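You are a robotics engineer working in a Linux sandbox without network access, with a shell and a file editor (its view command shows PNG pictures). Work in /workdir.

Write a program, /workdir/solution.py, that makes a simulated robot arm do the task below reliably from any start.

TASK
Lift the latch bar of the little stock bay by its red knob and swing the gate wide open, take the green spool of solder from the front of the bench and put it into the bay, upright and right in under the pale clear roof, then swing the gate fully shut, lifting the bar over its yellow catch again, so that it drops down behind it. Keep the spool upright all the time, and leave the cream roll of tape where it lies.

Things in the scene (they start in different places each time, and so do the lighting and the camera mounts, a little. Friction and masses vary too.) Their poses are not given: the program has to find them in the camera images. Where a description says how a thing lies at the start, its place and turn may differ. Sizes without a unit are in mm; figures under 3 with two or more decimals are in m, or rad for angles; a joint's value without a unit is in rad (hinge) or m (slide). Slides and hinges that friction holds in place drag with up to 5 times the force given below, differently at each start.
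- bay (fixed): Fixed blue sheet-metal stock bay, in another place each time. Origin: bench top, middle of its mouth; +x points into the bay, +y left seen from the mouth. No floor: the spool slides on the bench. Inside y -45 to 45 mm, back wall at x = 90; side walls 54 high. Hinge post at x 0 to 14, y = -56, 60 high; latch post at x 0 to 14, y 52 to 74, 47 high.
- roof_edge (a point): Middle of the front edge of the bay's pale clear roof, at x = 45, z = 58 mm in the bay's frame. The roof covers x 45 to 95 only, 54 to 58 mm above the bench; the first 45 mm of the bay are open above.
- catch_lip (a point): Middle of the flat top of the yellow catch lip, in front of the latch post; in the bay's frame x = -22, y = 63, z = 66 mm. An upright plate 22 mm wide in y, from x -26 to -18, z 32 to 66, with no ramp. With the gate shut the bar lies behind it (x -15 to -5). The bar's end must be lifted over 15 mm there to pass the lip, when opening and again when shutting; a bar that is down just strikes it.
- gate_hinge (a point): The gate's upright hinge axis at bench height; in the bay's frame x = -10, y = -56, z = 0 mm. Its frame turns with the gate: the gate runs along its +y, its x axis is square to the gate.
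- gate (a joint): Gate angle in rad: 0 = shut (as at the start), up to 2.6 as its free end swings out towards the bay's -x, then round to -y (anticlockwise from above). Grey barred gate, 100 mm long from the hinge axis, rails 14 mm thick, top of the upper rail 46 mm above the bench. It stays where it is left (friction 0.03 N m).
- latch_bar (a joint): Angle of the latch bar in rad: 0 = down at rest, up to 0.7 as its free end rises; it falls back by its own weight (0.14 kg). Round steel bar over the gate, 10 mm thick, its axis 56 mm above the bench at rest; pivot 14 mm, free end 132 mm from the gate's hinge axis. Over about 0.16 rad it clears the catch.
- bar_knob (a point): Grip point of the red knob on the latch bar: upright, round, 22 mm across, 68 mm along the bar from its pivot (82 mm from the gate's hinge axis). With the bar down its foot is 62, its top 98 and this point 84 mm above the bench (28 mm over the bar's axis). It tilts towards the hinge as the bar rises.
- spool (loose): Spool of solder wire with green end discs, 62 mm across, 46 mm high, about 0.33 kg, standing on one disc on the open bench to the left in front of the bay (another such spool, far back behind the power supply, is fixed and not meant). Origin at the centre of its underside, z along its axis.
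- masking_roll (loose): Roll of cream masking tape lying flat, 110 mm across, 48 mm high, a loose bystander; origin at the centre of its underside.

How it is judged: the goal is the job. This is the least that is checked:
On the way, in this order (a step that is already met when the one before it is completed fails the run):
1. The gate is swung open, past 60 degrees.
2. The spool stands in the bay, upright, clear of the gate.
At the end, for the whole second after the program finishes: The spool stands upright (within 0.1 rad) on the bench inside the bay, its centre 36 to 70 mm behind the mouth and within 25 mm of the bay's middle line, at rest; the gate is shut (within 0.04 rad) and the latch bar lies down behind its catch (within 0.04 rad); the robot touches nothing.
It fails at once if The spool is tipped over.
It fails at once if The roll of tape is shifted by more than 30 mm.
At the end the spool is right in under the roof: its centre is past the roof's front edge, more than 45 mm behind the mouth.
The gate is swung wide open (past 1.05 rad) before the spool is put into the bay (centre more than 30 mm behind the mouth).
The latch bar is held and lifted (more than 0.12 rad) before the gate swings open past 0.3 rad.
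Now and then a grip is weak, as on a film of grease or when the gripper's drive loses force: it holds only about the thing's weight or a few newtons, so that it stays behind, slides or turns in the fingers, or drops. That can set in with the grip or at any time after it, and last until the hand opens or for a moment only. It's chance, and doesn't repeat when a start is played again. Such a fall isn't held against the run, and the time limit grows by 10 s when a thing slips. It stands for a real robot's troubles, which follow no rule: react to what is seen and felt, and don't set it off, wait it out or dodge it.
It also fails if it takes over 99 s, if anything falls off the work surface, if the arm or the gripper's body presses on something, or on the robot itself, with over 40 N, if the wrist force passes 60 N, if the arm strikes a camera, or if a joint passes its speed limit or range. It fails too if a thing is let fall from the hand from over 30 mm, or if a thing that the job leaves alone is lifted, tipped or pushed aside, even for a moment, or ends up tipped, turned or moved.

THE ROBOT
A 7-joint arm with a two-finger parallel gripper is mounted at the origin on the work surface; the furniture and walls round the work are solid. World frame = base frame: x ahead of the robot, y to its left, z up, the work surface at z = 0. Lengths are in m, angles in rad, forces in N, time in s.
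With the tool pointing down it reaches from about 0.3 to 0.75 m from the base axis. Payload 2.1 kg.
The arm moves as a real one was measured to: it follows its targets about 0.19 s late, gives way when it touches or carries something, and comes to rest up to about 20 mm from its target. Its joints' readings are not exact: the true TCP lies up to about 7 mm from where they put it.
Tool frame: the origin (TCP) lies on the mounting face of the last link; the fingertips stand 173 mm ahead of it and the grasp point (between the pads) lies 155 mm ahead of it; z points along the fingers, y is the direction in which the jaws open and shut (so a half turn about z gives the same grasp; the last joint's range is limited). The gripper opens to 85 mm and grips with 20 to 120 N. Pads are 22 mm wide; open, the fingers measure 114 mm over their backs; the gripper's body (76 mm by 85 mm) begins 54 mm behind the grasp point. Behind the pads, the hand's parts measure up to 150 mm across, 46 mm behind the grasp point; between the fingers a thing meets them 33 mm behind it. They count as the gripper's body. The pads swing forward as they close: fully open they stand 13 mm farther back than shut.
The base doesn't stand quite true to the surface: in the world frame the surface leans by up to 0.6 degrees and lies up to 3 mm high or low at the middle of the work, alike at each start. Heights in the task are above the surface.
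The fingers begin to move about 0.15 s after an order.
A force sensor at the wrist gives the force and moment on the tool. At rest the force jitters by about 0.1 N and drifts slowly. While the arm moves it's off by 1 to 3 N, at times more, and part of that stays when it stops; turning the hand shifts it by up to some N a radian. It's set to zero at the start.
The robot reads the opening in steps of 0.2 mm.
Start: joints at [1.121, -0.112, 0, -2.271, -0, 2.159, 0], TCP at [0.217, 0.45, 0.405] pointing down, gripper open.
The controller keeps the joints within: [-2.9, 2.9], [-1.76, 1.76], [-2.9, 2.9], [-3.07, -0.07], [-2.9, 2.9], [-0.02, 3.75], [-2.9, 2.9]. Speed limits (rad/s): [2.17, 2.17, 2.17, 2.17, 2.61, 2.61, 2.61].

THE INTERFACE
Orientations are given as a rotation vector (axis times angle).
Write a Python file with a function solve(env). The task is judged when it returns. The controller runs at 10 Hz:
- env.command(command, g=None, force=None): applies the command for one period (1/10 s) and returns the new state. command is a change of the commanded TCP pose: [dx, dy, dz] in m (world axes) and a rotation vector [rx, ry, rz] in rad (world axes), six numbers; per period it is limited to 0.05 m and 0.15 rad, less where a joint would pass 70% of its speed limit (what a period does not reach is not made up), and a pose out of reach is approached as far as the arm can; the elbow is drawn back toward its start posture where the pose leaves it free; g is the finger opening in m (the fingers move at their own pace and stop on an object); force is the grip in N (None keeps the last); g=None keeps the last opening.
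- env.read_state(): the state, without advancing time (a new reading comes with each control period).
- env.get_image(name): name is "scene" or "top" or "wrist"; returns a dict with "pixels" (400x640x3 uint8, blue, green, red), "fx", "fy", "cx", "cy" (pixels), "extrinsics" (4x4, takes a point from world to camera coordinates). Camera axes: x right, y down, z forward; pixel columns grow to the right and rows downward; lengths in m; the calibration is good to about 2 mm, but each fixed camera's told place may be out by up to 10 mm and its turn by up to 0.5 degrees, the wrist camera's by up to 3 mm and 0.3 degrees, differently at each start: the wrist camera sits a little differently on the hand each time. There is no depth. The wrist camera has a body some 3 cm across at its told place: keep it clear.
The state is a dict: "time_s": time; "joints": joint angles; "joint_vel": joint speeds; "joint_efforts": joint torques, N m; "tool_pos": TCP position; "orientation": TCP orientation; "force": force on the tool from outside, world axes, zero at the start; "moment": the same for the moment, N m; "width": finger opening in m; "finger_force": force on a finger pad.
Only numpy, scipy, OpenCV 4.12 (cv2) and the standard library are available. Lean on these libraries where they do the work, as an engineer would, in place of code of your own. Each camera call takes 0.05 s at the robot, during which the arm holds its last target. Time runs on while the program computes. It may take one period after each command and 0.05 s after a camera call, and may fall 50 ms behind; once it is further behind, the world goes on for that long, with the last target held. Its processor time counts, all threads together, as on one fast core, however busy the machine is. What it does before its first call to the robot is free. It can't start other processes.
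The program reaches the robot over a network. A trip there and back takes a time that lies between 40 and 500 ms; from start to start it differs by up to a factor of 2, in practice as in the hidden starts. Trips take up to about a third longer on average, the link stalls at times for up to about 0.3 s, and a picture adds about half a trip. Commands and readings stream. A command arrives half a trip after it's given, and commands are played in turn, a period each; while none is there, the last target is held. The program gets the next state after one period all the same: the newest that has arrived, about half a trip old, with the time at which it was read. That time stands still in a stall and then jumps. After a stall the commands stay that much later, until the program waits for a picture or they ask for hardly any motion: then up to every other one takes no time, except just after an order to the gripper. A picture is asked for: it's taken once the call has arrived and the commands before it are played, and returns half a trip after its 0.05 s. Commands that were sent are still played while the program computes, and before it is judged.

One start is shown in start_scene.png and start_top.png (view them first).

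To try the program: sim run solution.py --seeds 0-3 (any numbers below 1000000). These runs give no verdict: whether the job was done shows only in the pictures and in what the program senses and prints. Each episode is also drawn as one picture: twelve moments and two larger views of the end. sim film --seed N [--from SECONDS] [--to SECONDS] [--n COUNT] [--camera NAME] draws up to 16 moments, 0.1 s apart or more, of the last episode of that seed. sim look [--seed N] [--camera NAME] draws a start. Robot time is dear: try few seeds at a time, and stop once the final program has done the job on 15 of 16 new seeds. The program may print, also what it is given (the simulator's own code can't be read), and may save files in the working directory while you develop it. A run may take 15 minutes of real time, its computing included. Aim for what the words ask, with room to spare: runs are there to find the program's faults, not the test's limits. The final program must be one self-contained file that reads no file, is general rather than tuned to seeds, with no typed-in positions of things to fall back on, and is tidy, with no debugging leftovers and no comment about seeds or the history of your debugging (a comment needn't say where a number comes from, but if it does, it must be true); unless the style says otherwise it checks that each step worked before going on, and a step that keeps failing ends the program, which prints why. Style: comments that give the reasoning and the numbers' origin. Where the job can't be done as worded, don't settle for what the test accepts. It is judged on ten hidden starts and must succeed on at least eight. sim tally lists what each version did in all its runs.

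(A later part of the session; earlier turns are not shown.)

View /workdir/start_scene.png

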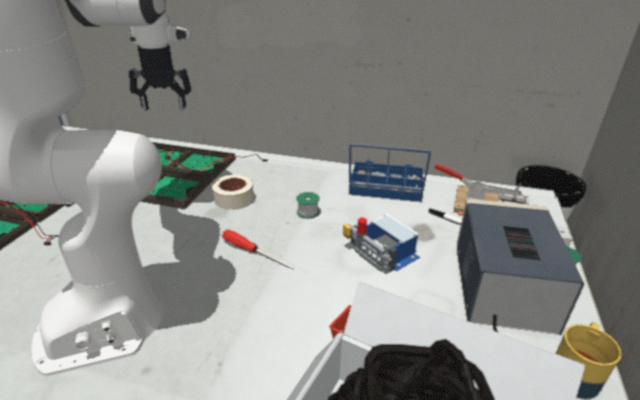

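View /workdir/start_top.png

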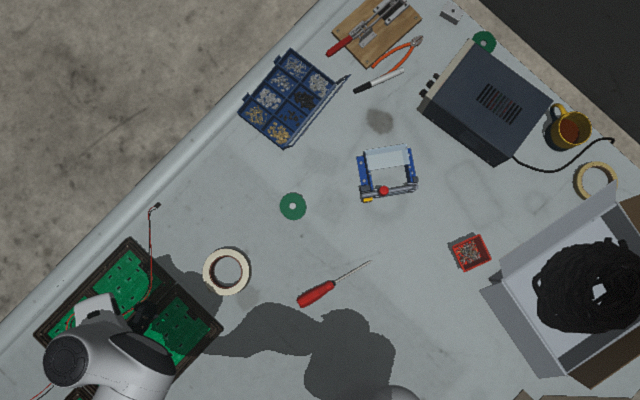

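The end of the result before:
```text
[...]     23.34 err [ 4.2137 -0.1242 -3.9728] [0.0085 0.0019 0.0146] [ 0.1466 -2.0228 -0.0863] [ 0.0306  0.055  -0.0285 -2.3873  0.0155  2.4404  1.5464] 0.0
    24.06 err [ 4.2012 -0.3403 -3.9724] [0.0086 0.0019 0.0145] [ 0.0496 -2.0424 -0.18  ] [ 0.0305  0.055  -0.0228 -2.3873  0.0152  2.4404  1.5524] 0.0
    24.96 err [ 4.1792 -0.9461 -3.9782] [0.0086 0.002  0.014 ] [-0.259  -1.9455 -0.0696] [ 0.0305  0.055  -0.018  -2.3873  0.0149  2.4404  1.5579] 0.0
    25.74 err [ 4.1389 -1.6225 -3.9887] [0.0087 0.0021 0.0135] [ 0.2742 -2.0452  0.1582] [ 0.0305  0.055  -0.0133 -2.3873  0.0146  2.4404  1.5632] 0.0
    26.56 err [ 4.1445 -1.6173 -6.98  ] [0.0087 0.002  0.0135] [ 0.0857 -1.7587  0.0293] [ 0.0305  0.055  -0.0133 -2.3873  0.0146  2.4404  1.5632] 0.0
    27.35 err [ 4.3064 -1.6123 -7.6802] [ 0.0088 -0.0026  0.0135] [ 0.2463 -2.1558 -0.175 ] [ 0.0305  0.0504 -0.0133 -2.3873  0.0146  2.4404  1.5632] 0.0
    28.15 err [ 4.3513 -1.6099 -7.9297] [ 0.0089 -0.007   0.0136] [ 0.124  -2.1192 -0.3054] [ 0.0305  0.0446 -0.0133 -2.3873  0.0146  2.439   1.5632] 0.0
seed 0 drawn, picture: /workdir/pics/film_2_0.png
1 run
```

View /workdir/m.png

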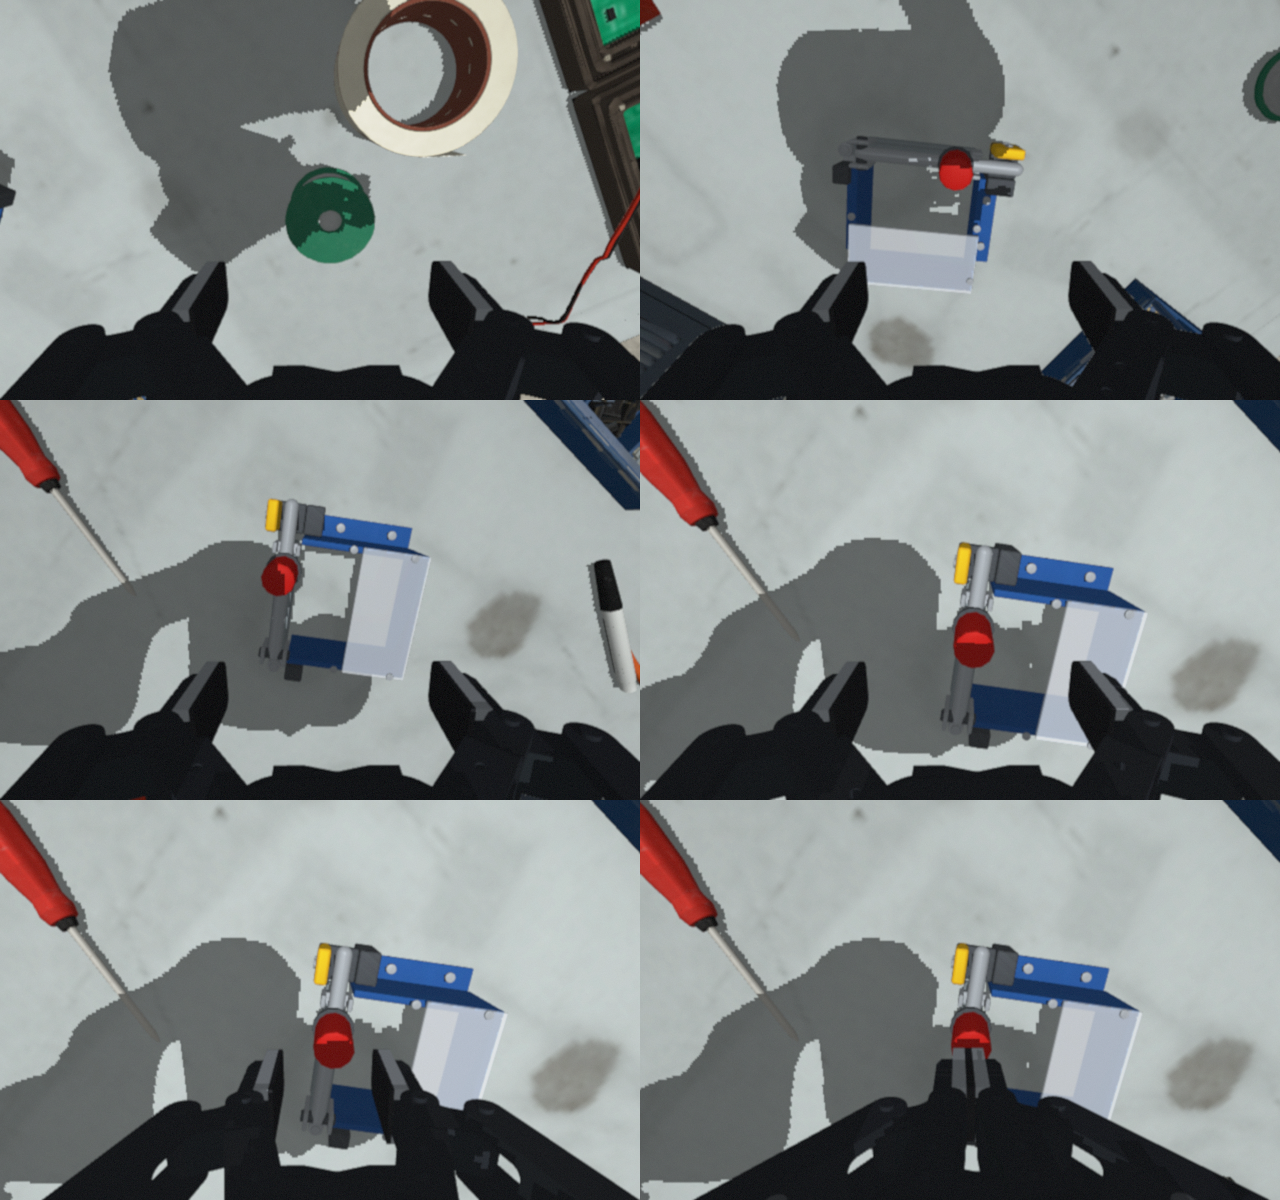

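```bash
cd /workdir; cat > an.py <<'E'
import pickle,numpy as np,cv2
from scipy.spatial.transform import Rotation as R
np.set_printoptions(precision=1,suppress=True,linewidth=200)
top,shots,log=pickle.load(open('d/probe.pkl','rb'))
a=cv2.resize(shots[1][0]['pixels'][110:310,170:410],None,fx=3.5,fy=3.5,interpolation=cv2.INTER_CUBIC)
b=cv2.resize(shots[2][0]['pixels'][90:290,220:460],None,fx=3.5,fy=3.5,interpolation=cv2.INTER_CUBIC)
c=cv2.resize(shots[0][3]['pixels'][170:290,300:444],(840,700),interpolation=cv2.INTER_CUBIC)
d=cv2.resize(top['pixels'][130:230,320:440],(840,700),interpolation=cv2.INTER_CUBIC)
cv2.imwrite('m.png',np.vstack([np.hstack([a,b]),np.hstack([c,d])]))
for cp,cr,s in log[28:115]:
    print(round(s['time_s'],2),cp*1e3,(s['tool_pos']-cp)*1e3,(R.from_rotvec(s['orientation'])*R.from_rotvec(cr).inv()).as_rotvec()*1e3,s['force'])
for im,s,_,_ in shots:
    T=np.eye(4);T[:3,:3]=R.from_rotvec(s['orientation']).as_matrix();T[:3,3]=s['tool_pos']
    print((np.linalg.inv(T)@np.linalg.inv(im['extrinsics']))[:3].ravel()*1e3)
E
python3 an.py
```

View /workdir/m.png

```text
3.09 [450.9 292.7 300. ] [-4.8 -3.5 -1. ] [-9.7  1.6 22.9] [ 0.9 -0.1 -0.1]
3.18 [450.9 292.7 300. ] [-4.7 -3.5 -1. ] [-9.1  2.1 22.5] [ 0.8 -0.5 -0.3]
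4.0 [451.4 290.6 300.3] [-5.1 -1.4 -1.4] [-6.9  3.6 23.5] [ 0.5 -0.3 -0.2]
4.11 [452.9 284.6 301.1] [-6.7  4.7 -2.2] [-6.9  3.6 29.7] [ 0.7 -0.3 -0.1]
4.21 [455.3 275.  302.4] [-8.9 14.  -3.6] [-6.8  3.7 39.1] [ 0.7 -0.3 -0. ]
4.32 [458.4 262.4 304.2] [-11.1  25.1  -5.3] [-6.6  3.9 48.7] [ 0.5  0.2 -0.2]
4.42 [462.2 247.2 306.2] [-12.4  36.4  -7.4] [-6.6  4.  55.4] [-0.2  0.5 -0. ]
4.52 [466.6 229.8 308.6] [-12.7  47.4  -9.8] [-6.5  4.1 59.1] [ 0.6  0.1 -0.5]
4.61 [471.4 210.6 311.3] [-12.9  58.8 -12.4] [-6.4  4.2 62. ] [ 0.8  0.3 -0. ]
4.72 [476.5 190.1 314.1] [-11.7  67.5 -14.9] [-6.1  4.  57.9] [ 0.4 -0.2 -0. ]
4.81 [481.8 168.7 317. ] [-11.5  75.5 -16.8] [-5.6  3.6 56.9] [ 0.5 -0.7 -0.5]
4.91 [487.2 147.  320. ] [-10.9  79.1 -17.8] [-4.4  2.3 56.4] [ 1.7 -0.3  0. ]
5.01 [492.7 125.2 323. ] [-10.4  80.2 -17.9] [-2.4 -0.1 56.1] [ 1.8 -0.9 -0. ]
5.12 [498.  103.8 325.9] [ -9.5  77.6 -17.3] [ 0.3 -3.9 53.2] [-0.3 -0.3 -0.6]
5.22 [503.1  83.3 328.7] [ -9.1  75.5 -16.8] [ 2.1 -8.2 51.4] [ 2.  -1.6  0.1]
5.31 [507.9  64.1 331.4] [ -9.1  74.1 -16.6] [  2.8 -11.2  50.4] [ 1.3 -1.7 -1.1]
5.42 [512.2  46.7 333.8] [ -8.2  67.7 -15.7] [  3.1 -12.7  44.3] [ 0.6  0.2 -1.3]
5.52 [516.1  31.5 335.8] [ -8.1  61.6 -15.2] [  3.4 -13.7  38.6] [-0.  -1.7  1.4]
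5.61 [519.2  18.9 337.6] [ -8.5  55.7 -15.1] [  3.7 -14.3  33.2] [ 1.1 -0.3  0.4]
5.72 [521.6   9.3 338.9] [ -8.5  45.2 -14.5] [  3.8 -15.   23.3] [ 1.2 -2.2  0.7]
5.79 [523.1   3.3 339.7] [ -8.3  39.  -14. ] [  3.6 -15.3  17.3] [ 1.1 -2.2  0.6]
5.88 [523.6   1.2 340. ] [ -6.6  28.1 -12.2] [  3.2 -15.9   6.4] [ 1.  -2.   0.9]
6.01 [523.6   1.2 340. ] [-4.1 14.3 -9.3] [  3.  -17.3  -7.5] [ 1.1 -0.6  0.6]
6.11 [523.6   1.2 340. ] [-2.7  6.7 -7.4] [  3.  -18.1 -15.4] [ 1.1 -1.   0.3]
6.22 [523.6   1.2 340. ] [-1.9  1.9 -6.3] [  2.9 -18.6 -20.4] [ 0.8 -1.9  0.4]
6.31 [523.6   1.2 340. ] [-1.7  0.6 -6. ] [  3.  -18.6 -22.1] [ 0.7 -1.1 -0.1]
6.42 [523.6   1.2 340. ] [-1.7  1.1 -6.1] [  3.4 -18.4 -21.1] [ 0.6 -0.6 -0.3]
6.52 [523.6   1.2 340. ] [-1.7  1.9 -6.1] [  3.8 -18.2 -19.6] [ 0.6 -0.9 -0.1]
6.62 [523.6   1.2 340. ] [-1.7  2.3 -6.2] [  4.2 -18.1 -18.8] [ 0.8 -0.4  0. ]
6.69 [523.6   1.2 340. ] [-1.8  2.4 -6.2] [  4.5 -18.  -18.7] [ 0.9 -0.6  0.1]
6.81 [523.6   1.2 340. ] [-1.7  2.3 -6.3] [  5.  -17.9 -18.9] [ 0.9 -0.9 -0. ]
6.91 [523.6   1.2 340. ] [-1.8  2.1 -6.3] [  5.3 -17.8 -19.1] [ 0.6 -0.5 -0. ]
7.78 [523.6   1.  340. ] [-1.7  2.3 -6.4] [  6.5 -17.6  -9.8] [ 0.9 -0.6 -0. ]
7.88 [523.6   0.5 340. ] [-1.7  2.8 -6.4] [  6.2 -17.7  17.3] [ 0.9 -0.5 -0.3]
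7.97 [523.6  -0.4 340. ] [-1.7  3.6 -6.4] [  5.9 -17.8  60.3] [ 0.8 -0.6 -0. ]
8.08 [523.6  -1.5 340. ] [-1.7  4.2 -6.5] [  5.5 -17.9 116.7] [ 1.1 -0.3 -0. ]
8.15 [523.6  -2.8 340. ] [-1.7  4.7 -6.5] [  5.  -18.1 183.3] [ 0.5 -0.6  0. ]
8.28 [523.6  -4.3 340. ] [-1.7  4.2 -6.5] [  4.8 -18.3 230.9] [ 1.1 -0.7 -0.1]
8.38 [523.6  -6.  340. ] [-1.7  4.4 -6.5] [  4.6 -18.4 267.7] [ 0.5 -1.   0.5]
8.47 [523.6  -7.9 340. ] [-1.7  5.2 -6.5] [  4.3 -18.5 306.4] [ 0.4 -1.1  0.4]
8.55 [523.6  -9.8 340. ] [-1.7  6.2 -6.5] [  4.  -18.7 353.3] [ 1.  -1.1 -0.3]
8.68 [523.6 -11.8 340. ] [-1.7  6.5 -6.5] [  4.1 -18.8 354.7] [ 1.1 -1.5 -0.6]
8.78 [523.6 -13.8 340. ] [-1.7  6.8 -6.5] [  3.9 -18.9 372.9] [ 2.4 -1.2 -0.1]
8.88 [523.6 -15.9 340. ] [-1.7  6.9 -6.5] [  3.9 -18.9 376.3] [ 0.7 -1.2 -0.5]
8.96 [523.6 -17.9 340. ] [-1.8  7.4 -6.5] [  3.7 -18.8 405.5] [ 0.5 -2.1 -0.1]
9.08 [523.6 -19.8 340. ] [-1.8  6.9 -6.4] [  4.  -18.4 376.5] [-0.1 -2.1  0.6]
9.18 [523.6 -21.7 340. ] [-1.8  6.8 -6.4] [  4.1 -18.1 375.7] [ 0.7 -1.7 -0.1]
9.28 [523.6 -23.4 340. ] [-1.9  6.4 -6.3] [  4.4 -17.6 351.1] [ 0.9 -1.9 -0.1]
9.38 [523.6 -24.9 340. ] [-2.   6.  -6.3] [  4.6 -17.1 332.5] [ 0.5 -2.   0.4]
9.45 [523.6 -26.2 340. ] [-2.   6.1 -6.3] [  4.6 -16.8 338.4] [ 0.7 -1.7  0.6]
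9.57 [523.6 -27.3 340. ] [-2.1  5.1 -6.2] [  5.1 -16.1 280.9] [ 0.9 -2.  -0.3]
9.66 [523.6 -28.1 340. ] [-2.2  4.5 -6.2] [  5.3 -15.6 253.2] [ 1.  -2.7  0.4]
9.78 [523.6 -28.7 340. ] [-2.2  3.3 -6.2] [  5.7 -14.8 186.3] [ 0.2 -1.9 -0. ]
9.88 [523.6 -28.8 340. ] [-2.3  2.3 -6.2] [  6.1 -14.3 137.6] [-0.1 -1.8  0.1]
9.96 [523.6 -28.8 340. ] [-2.3  1.5 -6.1] [  6.4 -13.9  94.3] [-0.3 -2.1 -0.4]
10.07 [523.6 -28.8 340. ] [-2.4  0.7 -6.1] [  6.9 -13.4  50.9] [ 0.  -1.6 -0.1]
10.18 [523.6 -28.8 340. ] [-2.4  0.3 -6.1] [  7.2 -13.2  29.5] [ 0.2 -1.8 -0.2]
10.28 [523.6 -28.8 340. ] [-2.4  0.2 -6.1] [  7.5 -13.1  21.4] [ 0.2 -2.1 -0.1]
10.38 [523.6 -28.8 340. ] [-2.4  0.2 -6.2] [  7.7 -13.   18.1] [-0.  -2.1 -0. ]
10.47 [523.6 -28.8 340. ] [-2.4  0.2 -6.2] [  7.9 -13.   16.9] [ 0.2 -2.2  0.1]
10.56 [523.6 -28.8 340. ] [-2.4  0.2 -6.2] [  8.  -13.   16.4] [ 0.  -2.   0.1]
10.68 [523.6 -28.8 340. ] [-2.4  0.2 -6.2] [  8.1 -13.   16.1] [ 0.3 -1.9 -0. ]
10.78 [523.6 -28.8 340. ] [-2.4  0.2 -6.2] [  8.1 -13.   16. ] [ 0.1 -2.2  0. ]
10.88 [523.6 -28.8 340. ] [-2.4  0.2 -6.2] [  8.1 -13.   15.9] [ 0.1 -2.   0.2]
11.77 [522.8 -28.  338.6] [-1.5 -0.7 -4.8] [  8.2 -13.   15.9] [ 0.1 -2.1 -0.1]
11.86 [520.5 -25.7 334.8] [ 0.8 -3.  -1. ] [  8.2 -13.   15.9] [ 0.2 -1.8  0.2]
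11.97 [517.1 -22.4 329.2] [ 4.1 -6.2  4.6] [  8.2 -13.   15.8] [ 0.2 -2.4 -0.1]
12.08 [513.1 -18.3 322.4] [ 8.2 -9.7 11.4] [  8.2 -13.   15.6] [ 0.2 -2.3 -0. ]
12.18 [508.6 -13.8 315. ] [ 12.4 -12.4  18.3] [  8.4 -11.7  15.3] [ 0.6 -2.3  0.6]
12.28 [504.2  -9.4 307.6] [ 15.1 -14.2  23. ] [ 8.9 -5.4 15. ] [ 0.2 -1.6  0.3]
12.38 [500.1  -5.3 300.8] [ 15.3 -14.1  24. ] [ 9.4  6.6 14.7] [-0.2 -1.7 -0. ]
12.48 [496.7  -2.  295.2] [ 14.5 -13.3  22.6] [ 9.4 11.9 14.3] [-0.2 -1.4  0.5]
12.57 [494.5   0.3 291.4] [ 13.1 -12.1  20. ] [ 9.1 14.  14. ] [-0.  -0.7 -0. ]
12.68 [493.6   1.2 290. ] [ 9.  -8.5 12.7] [ 8.6 15.8 13.7] [-0.3 -2.5 -0.3]
12.75 [493.6   1.2 290. ] [ 6.5 -6.2  8.4] [ 8.4 16.5 13.5] [-0.9 -2.3  0.3]
12.87 [493.6   1.2 290. ] [ 3.  -3.3  2.8] [ 8.1 17.3 13.4] [-0.4 -2.1 -0.3]
12.97 [493.6   1.2 290. ] [ 1.2 -1.9  0.3] [ 8.  17.6 13.4] [ 0.1 -2.2 -0. ]
13.07 [493.6   1.2 290. ] [ 0.8 -1.6 -0.2] [ 8.  17.3 13.3] [ 0.3 -2.  -0. ]
13.17 [493.6   1.2 290. ] [ 0.8 -1.6 -0.2] [ 8.  16.7 13.3] [ 0.2 -2.   0.2]
13.27 [493.6   1.2 290. ] [ 0.8 -1.6 -0.2] [ 8.  16.4 13.3] [ 0.1 -2.1  0. ]
13.36 [493.6   1.2 290. ] [ 0.8 -1.5 -0.2] [ 8.  16.3 13.3] [ 0.1 -2.1  0. ]
13.48 [493.6   1.2 290. ] [ 0.9 -1.3 -0.2] [ 8.  16.3 13.4] [-0.1 -2.   0. ]
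13.58 [493.6   1.2 290. ] [ 0.9 -1.1 -0.2] [ 8.  16.2 13.6] [ 0.1 -2.   0.1]
13.66 [493.6   1.2 290. ] [ 0.9 -1.  -0.2] [ 8.1 16.2 13.6] [ 0.2 -2.3  0.1]
14.53 [493.6   1.2 290. ] [ 0.9 -0.5 -0.2] [ 8.1 16.2 14. ] [ 0.2 -2.1  0.2]
14.63 [493.6   1.2 290. ] [ 0.9 -0.5 -0.2] [ 8.1 16.2 14. ] [-0.  -2.3  0. ]
14.73 [493.6   1.2 290. ] [ 0.9 -0.4 -0.2] [ 8.1 16.2 14. ] [ 0.1 -2.1  0. ]
[   -0.8   960.8   277.1   -69.9 -1000.     -1.1     1.      2.8     1.3  -277.1   960.8    31. ]
[   -0.5   960.9   276.9   -69.9 -1000.     -0.7     0.8     2.8     1.   -276.9   960.9    31. ]
[   -0.5   960.9   276.9   -69.9 -1000.     -0.6     0.4     2.7     0.6  -276.9   960.9    31. ]
[   -0.4   960.9   276.8   -69.8 -1000.     -0.5     0.5     2.7     0.6  -276.8   960.9    31. ]
[   -0.5   960.9   276.8   -69.9 -1000.     -0.6     0.4     2.7     0.6  -276.8   960.9    31. ]
[   -0.5   960.9   276.9   -69.9 -1000.     -0.6     0.4     2.7     0.6  -276.9   960.9    31. ]
```

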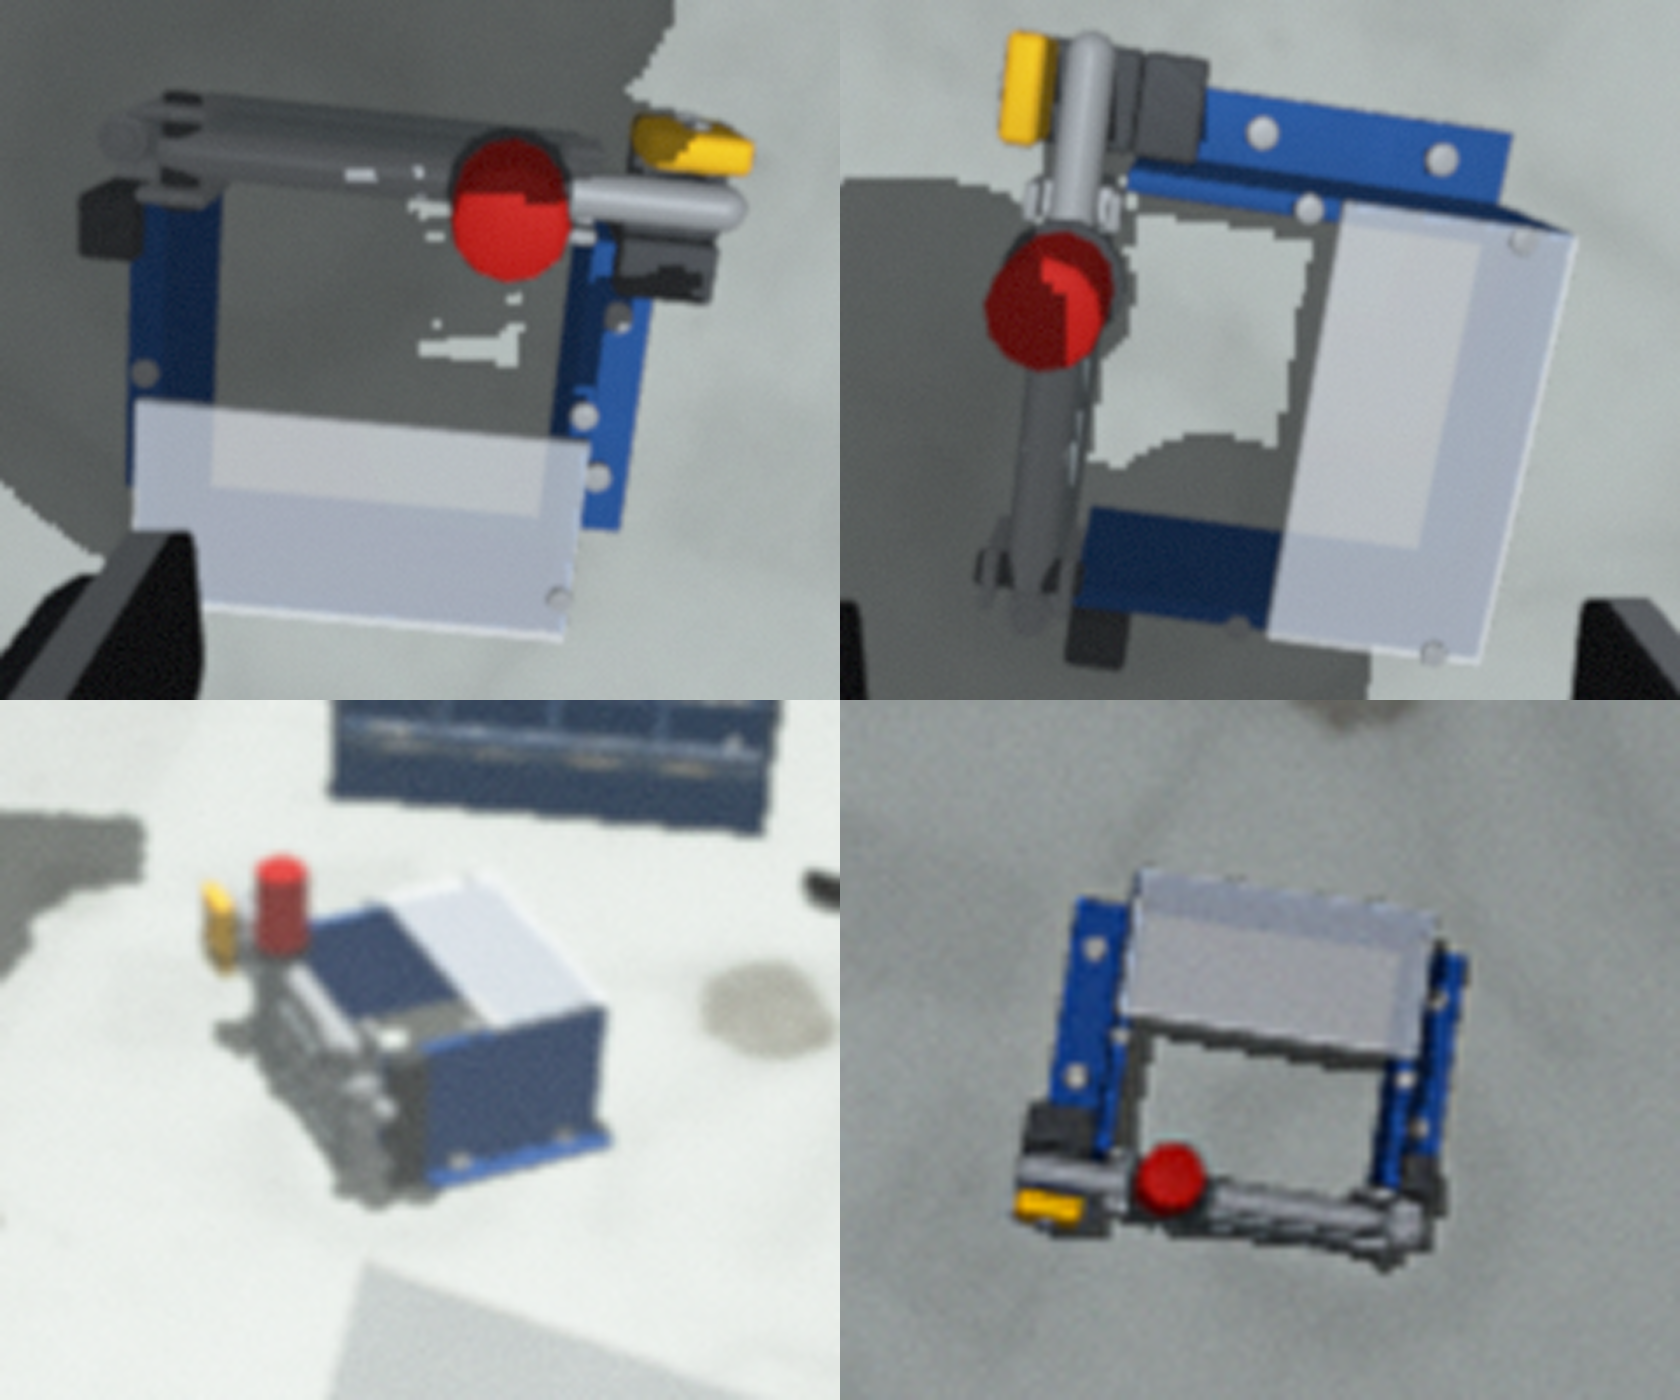

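```bash
cd /workdir; for s in $(seq 6 29); do sim look --seed $s --camera top; done | tail -1
cat > an2.py <<'E'
import pickle,numpy as np,cv2
from scipy.spatial.transform import Rotation as R
from scipy.optimize import least_squares
np.set_printoptions(precision=1,suppress=True,linewidth=200)
top,shots,log=pickle.load(open('d/probe.pkl','rb'))
def proj(im,P):
    c=P@im['extrinsics'][:3,:3].T+im['extrinsics'][:3,3]
    return c[...,:2]/c[...,2:]*[im['fx'],im['fy']]+[im['cx'],im['cy']]
def W(b,P): return R.from_euler('z',b[3]).apply(P)+b[:3]
a=np.linspace(0,2*np.pi,32,endpoint=False);D=np.c_[np.cos(a),np.sin(a)]
knob=np.vstack([np.c_[D*.011+[-.01,.026],np.full(32,z)] for z in(.062,.098)])
lip=np.array([(x,y,z) for x in(-.026,-.018) for y in(.052,.074) for z in(.032,.066)])
def sup(m):
    n,l,st,c=cv2.connectedComponentsWithStats(m.astype(np.uint8))
    out=[]
    for i in range(1,n):
        if st[i,4]>80: out.append((c[i],(np.argwhere(l==i)[:,::-1]@D.T).max(0)+.4))
    return out
obs=[]
for k in (1,2,3):
    im=shots[k][0];B,G,Rr=im['pixels'].astype(float).transpose(2,0,1)
    b0=np.array([.505,-.025,0,-.1]);o=[]
    for m,P in (((Rr-G)/(Rr+G+20)>.3,knob),((G-B)/(G+B+20)>.28,lip)):
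        c=proj(im,W(b0,P)).mean(0); o.append((min(sup(m),key=lambda t:np.linalg.norm(t[0]-c))[1],P))
    obs.append((im,o))
def res(b,obs): return np.concatenate([(proj(im,W(b,P))@D.T).max(0)-h for im,o in obs for h,P in o])
for o in [[x] for x in obs]+[obs[1:],obs]:
    r=least_squares(res,b0,args=(o,),loss='soft_l1',x_scale=[1,1,1,10]);print(r.x*1e3,r.fun.std())
b=least_squares(res,b0,args=(obs[1:],),loss='soft_l1').x
out=[]
for k,z in((1,.002),(2,.002),(3,.002),(1,.058),(2,.058),(3,.058)):
    gx,gy=np.meshgrid(np.arange(-40,110,.25),np.arange(90,-90,-.25))
    uv=proj(shots[k][0],W(b,np.c_[gx.ravel()/1e3,gy.ravel()/1e3,np.full(gx.size,z)])).reshape(*gx.shape,2).astype(np.float32)
    I=cv2.remap(shots[k][0]['pixels'],uv,None,cv2.INTER_CUBIC)
    for y in(-70,-60,-45,45,60,70): cv2.line(I,(0,(90-y)*4),(600,(90-y)*4),(0,255,0),1)
    for x in(0,45,90): cv2.line(I,((x+40)*4,0),((x+40)*4,720),(0,255,0),1)
    out.append(I)
cv2.imwrite('m.png',np.vstack([np.hstack(out[:3]),np.hstack(out[3:])]))
print([(round(s['time_s'],2),round(s['width']*1e3,1)) for _,_,s in log[112:140]])
E
python3 an2.py; python3 -c "
import cv2,numpy as np
im=[cv2.imread(f'pics/look_{i}.png')[70:340,150:470] for i in range(8,32)]
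cv2.imwrite('m2.png',np.vstack([np.hstack(im[i:i+6]) for i in range(0,24,6)]))"
```

View /workdir/m.png

View /workdir/m2.png

```text
picture: /workdir/pics/look_31.png
[ 506.3  -26.4  -10.4 -132.7] 1.1122247145371016
[ 501.7  -31.2   -9.4 -131.4] 0.9699608454244234
[ 503.2  -30.7   -8.7 -134.3] 1.1976808705829727
[ 502.6  -30.5   -7.7 -135.2] 1.3218097881655195
[ 503.3  -28.3   -0.8 -135.3] 1.8335815839486043
[(14.53, 85.4), (14.63, 85.4), (14.73, 84.1), (14.83, 71.0), (14.93, 56.5), (15.02, 43.9), (15.12, 40.0), (15.23, 40.0), (15.31, 40.0), (15.43, 40.0), (15.53, 40.0), (15.62, 40.0), (15.72, 40.0), (16.53, 40.0), (16.68, 40.0), (16.76, 39.5), (16.86, 25.4), (16.98, 7.9), (17.07, 0.0), (17.18, 0.0), (17.27, 0.0), (17.38, 0.0), (17.46, 0.0), (17.57, 0.0), (17.68, 0.0), (17.77, 0.0), (18.65, 0.0), (18.76, 0.0)]
```

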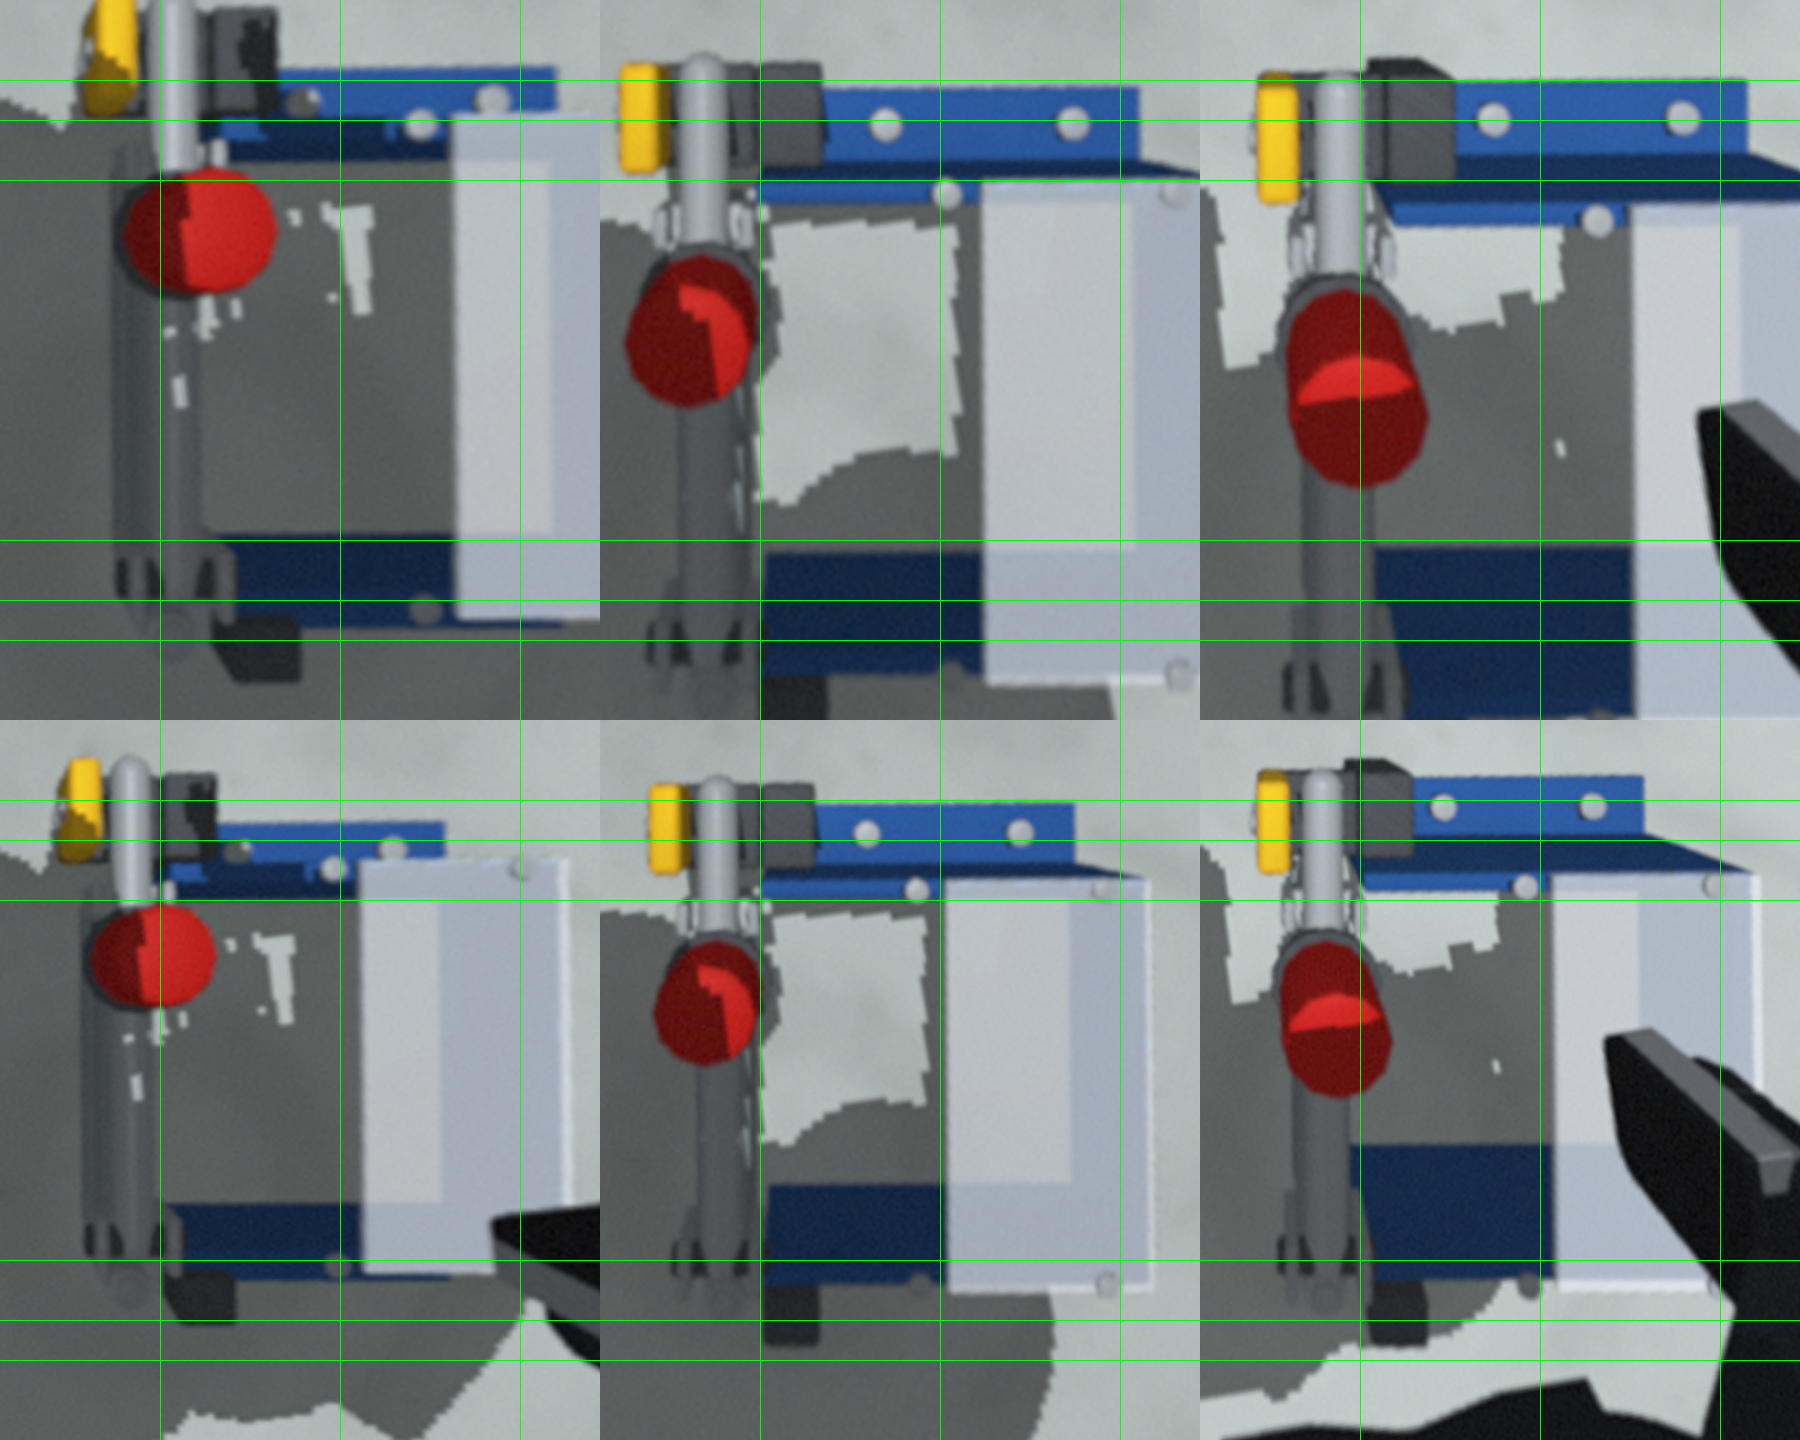

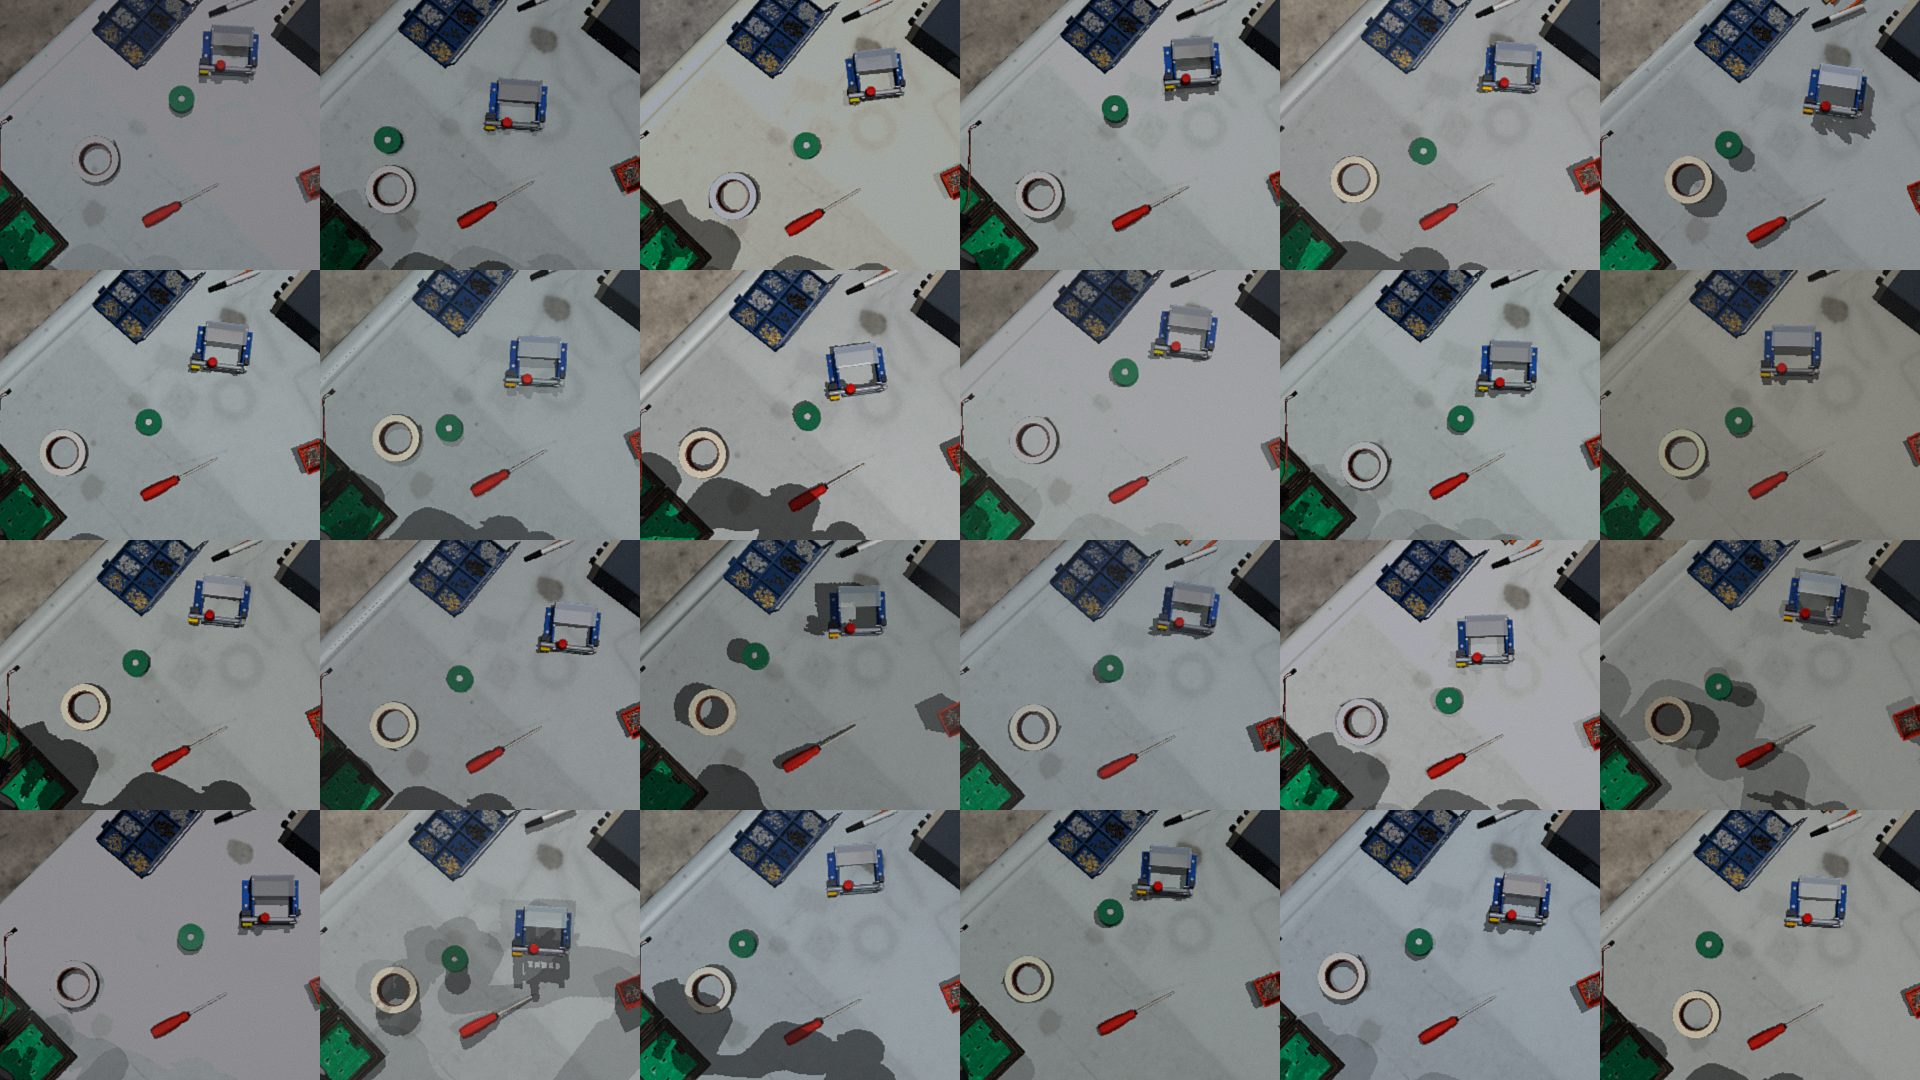

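```bash
cd /workdir; python3 -c "
import cv2,numpy as np
o=[]
for k,c in ((3,(225,431)),(4,(280,376)),(2,(225,431))):
    I=cv2.imread(f'd/w{k}.png')
    o.append(np.hstack([cv2.resize(I[235:305,x-40:x+40],None,fx=7,fy=7,interpolation=cv2.INTER_NEAREST) for x in c]))
cv2.imwrite('m.png',cv2.convertScaleAbs(np.vstack(o),alpha=1.6))
I=cv2.imread('d/w4.png')[...,1]
np.set_printoptions(linewidth=200)
print(I[246:262,268:290]);print(I[246:262,366:388])
"
```

View /workdir/m.png

```text
[[102 105 104 101 100 102  97 101 103  99 102 101 100 100 100  99 101  99  99 101 100  99]
 [100 103  99  98 102 102 100 102 100 102 102  98 100  97  98 102 100 100 100  99 102  99]
 [101  99  99  98  98  97  99  98  98  98  94  91  89  93  93 100  98  99  96 100  99  99]
 [ 98  99  97  97  97  97  96  96  98  94  84  68  65  65  78  93 102  99 101  97  99  97]
 [ 97  97  99  99 100  97 100  99  99  93  65  43  32  39  60  90  98 100  99  99 100  97]
 [100 104 103 104 100 103 104 104 103  89  52  29  22  25  44  79  97 102  99  98  98  98]
 [105 103 101 103 103 103 103 103 101  84  45  21  22  22  42  72  97  99 100  97  98  99]
 [105 102 102 103 104 104 101 101  96  67  36  16  21  22  41  70  95 101  98 100  97  98]
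 [103 104 102 100 106 103 103 103  93  59  26  21  22  21  42  72  97 101  98 100 100  98]
 [102 103 105 104 103 103 105 104  90  51  27  21  22  15  37  71  96 100 101 100  99  98]
 [101 105 104 103 102 105 103  99  85  47  17  24  21  20  37  67  97 102  99 101  98  99]
 [104 104 104 101 102 101 102  96  68  37  25  21  20  17  31  66  93  99  99 100  97  99]
 [103 105 103 104 104 103 102  92  57  27  20  24  17  17  31  65  97 100  99  98  98  97]
 [102 101 104 102 102 103  98  85  49  24  26  22  22  20  34  62  96 100  99  99 100  98]
 [104 103 102 104 103 103  98  75  42  25  24  21  19  20  32  64  95  98 102 100 100  98]
 [102 101 104 101 103 102  95  71  36  20  20  21  19  18  31  64  97 101  98 100  99  99]]
[[102  98  98 100 101  99  98  99 100  96  98 100  99 100  98 101  98 100 100  98  99 100]
 [101  99  99 100 100  99  99  95  98  97  97  97  98  99  98 101 100 101  99  98  98  99]
 [100 100 100  99 101  99  95  88  86  84  87  90  96  96  96  96  98  94  95  95  97  95]
 [ 99  99  97 100  98  99  88  64  57  53  57  70  84  96  97  97  97  97  96  97  97  99]
 [ 98 101  98 100 101  97  81  47  25  26  33  45  75  98 101 102 102 103 102 102 102 103]
 [100  99 101 100  97  94  73  36  22  21  21  38  69  98 105 102 103 104 103 106 105 102]
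 [100  99 100 101 101  92  69  35  15  20  19  31  57  88 104 104 103 103 102 102 103 103]
 [101 102 102  99 101  90  63  32  17  21  21  27  40  72  99 104 105 101 104 104 102 103]
 [102 100 101 103 101  91  57  28  21  22  21  22  30  58  88 100 102 103 105 103 102 103]
 [102 102 102 101 101  89  53  22  15  18  20  17  19  43  73  96 104 106 103 104 106 104]
 [104 102 103 102 102  87  54  23  19  24  19  24  20  32  55  90 103 103 101 103 102 101]
 [102 104 102 103 101  89  52  22  21  17  22  21  22  24  45  78 100 104 104 104 104 102]
 [105 104 102 101 102  91  52  23  23  19  23  23  22  23  39  70  97 105 103 103 105 105]
 [103 102 103 103 102  92  51  22  11  14  23  21  20  22  30  57  89 103 102 101 103 102]
 [103 103 104 103 102  89  49  18  17  18  22  24  26  22  25  42  73  98 103 102 106 102]
 [103 104 101 103 102  89  44  17  22  22  22  22  20  19  20  29  59  90 103 103 104 104]]
```

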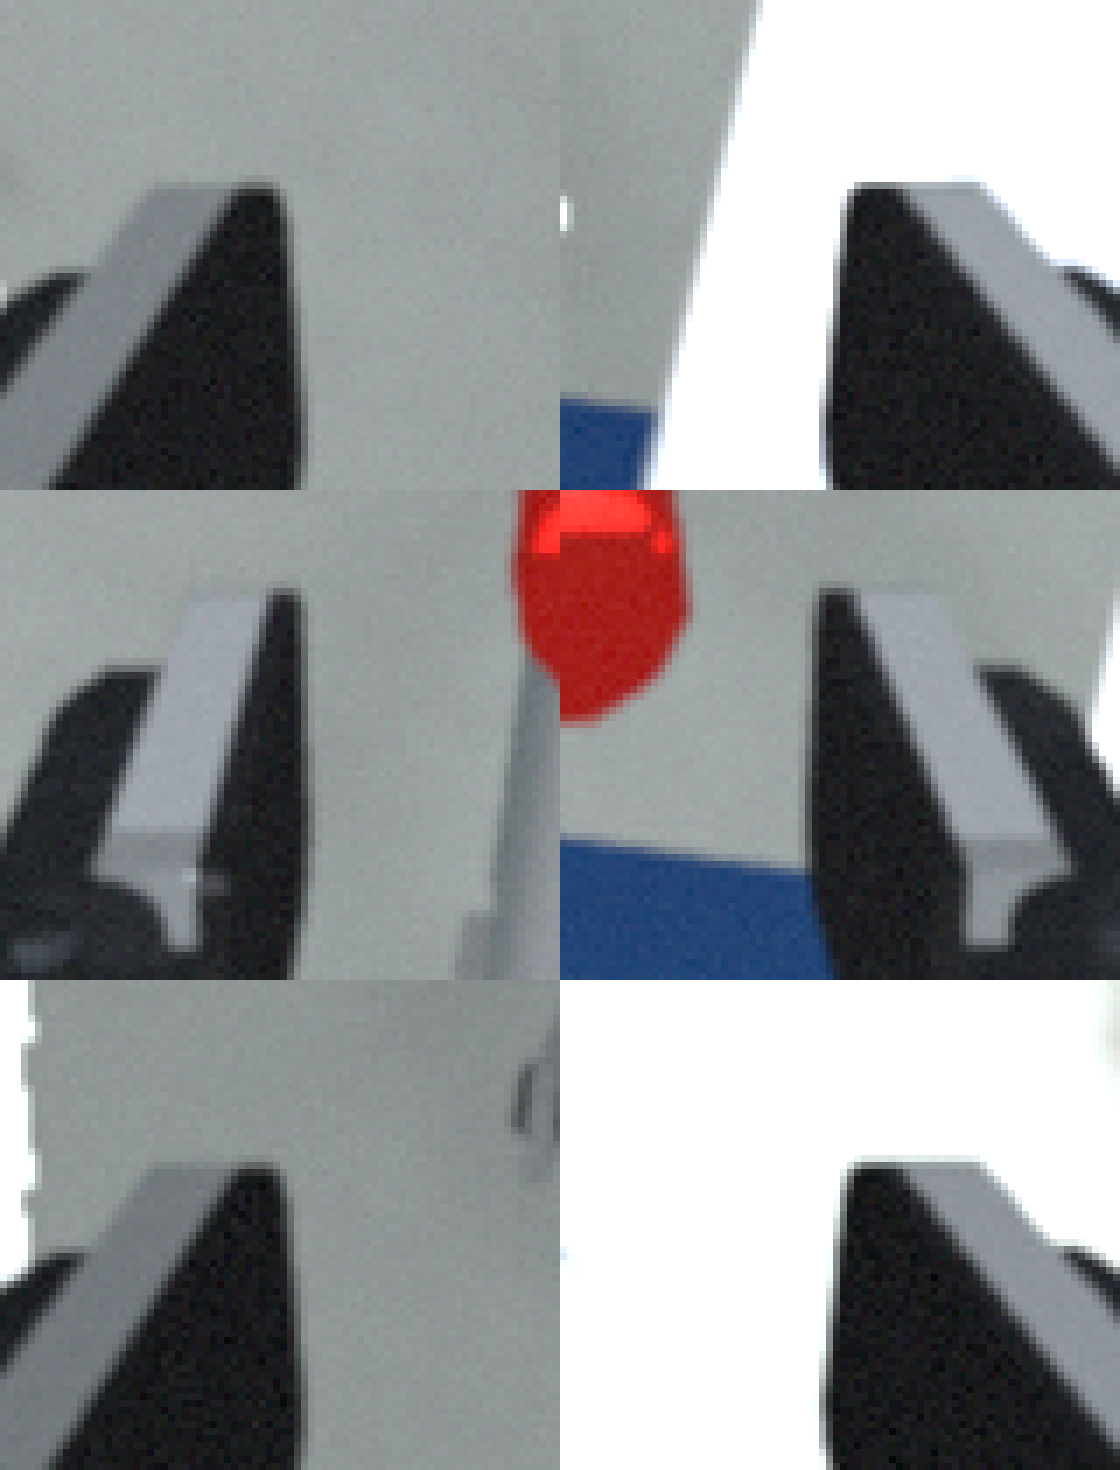

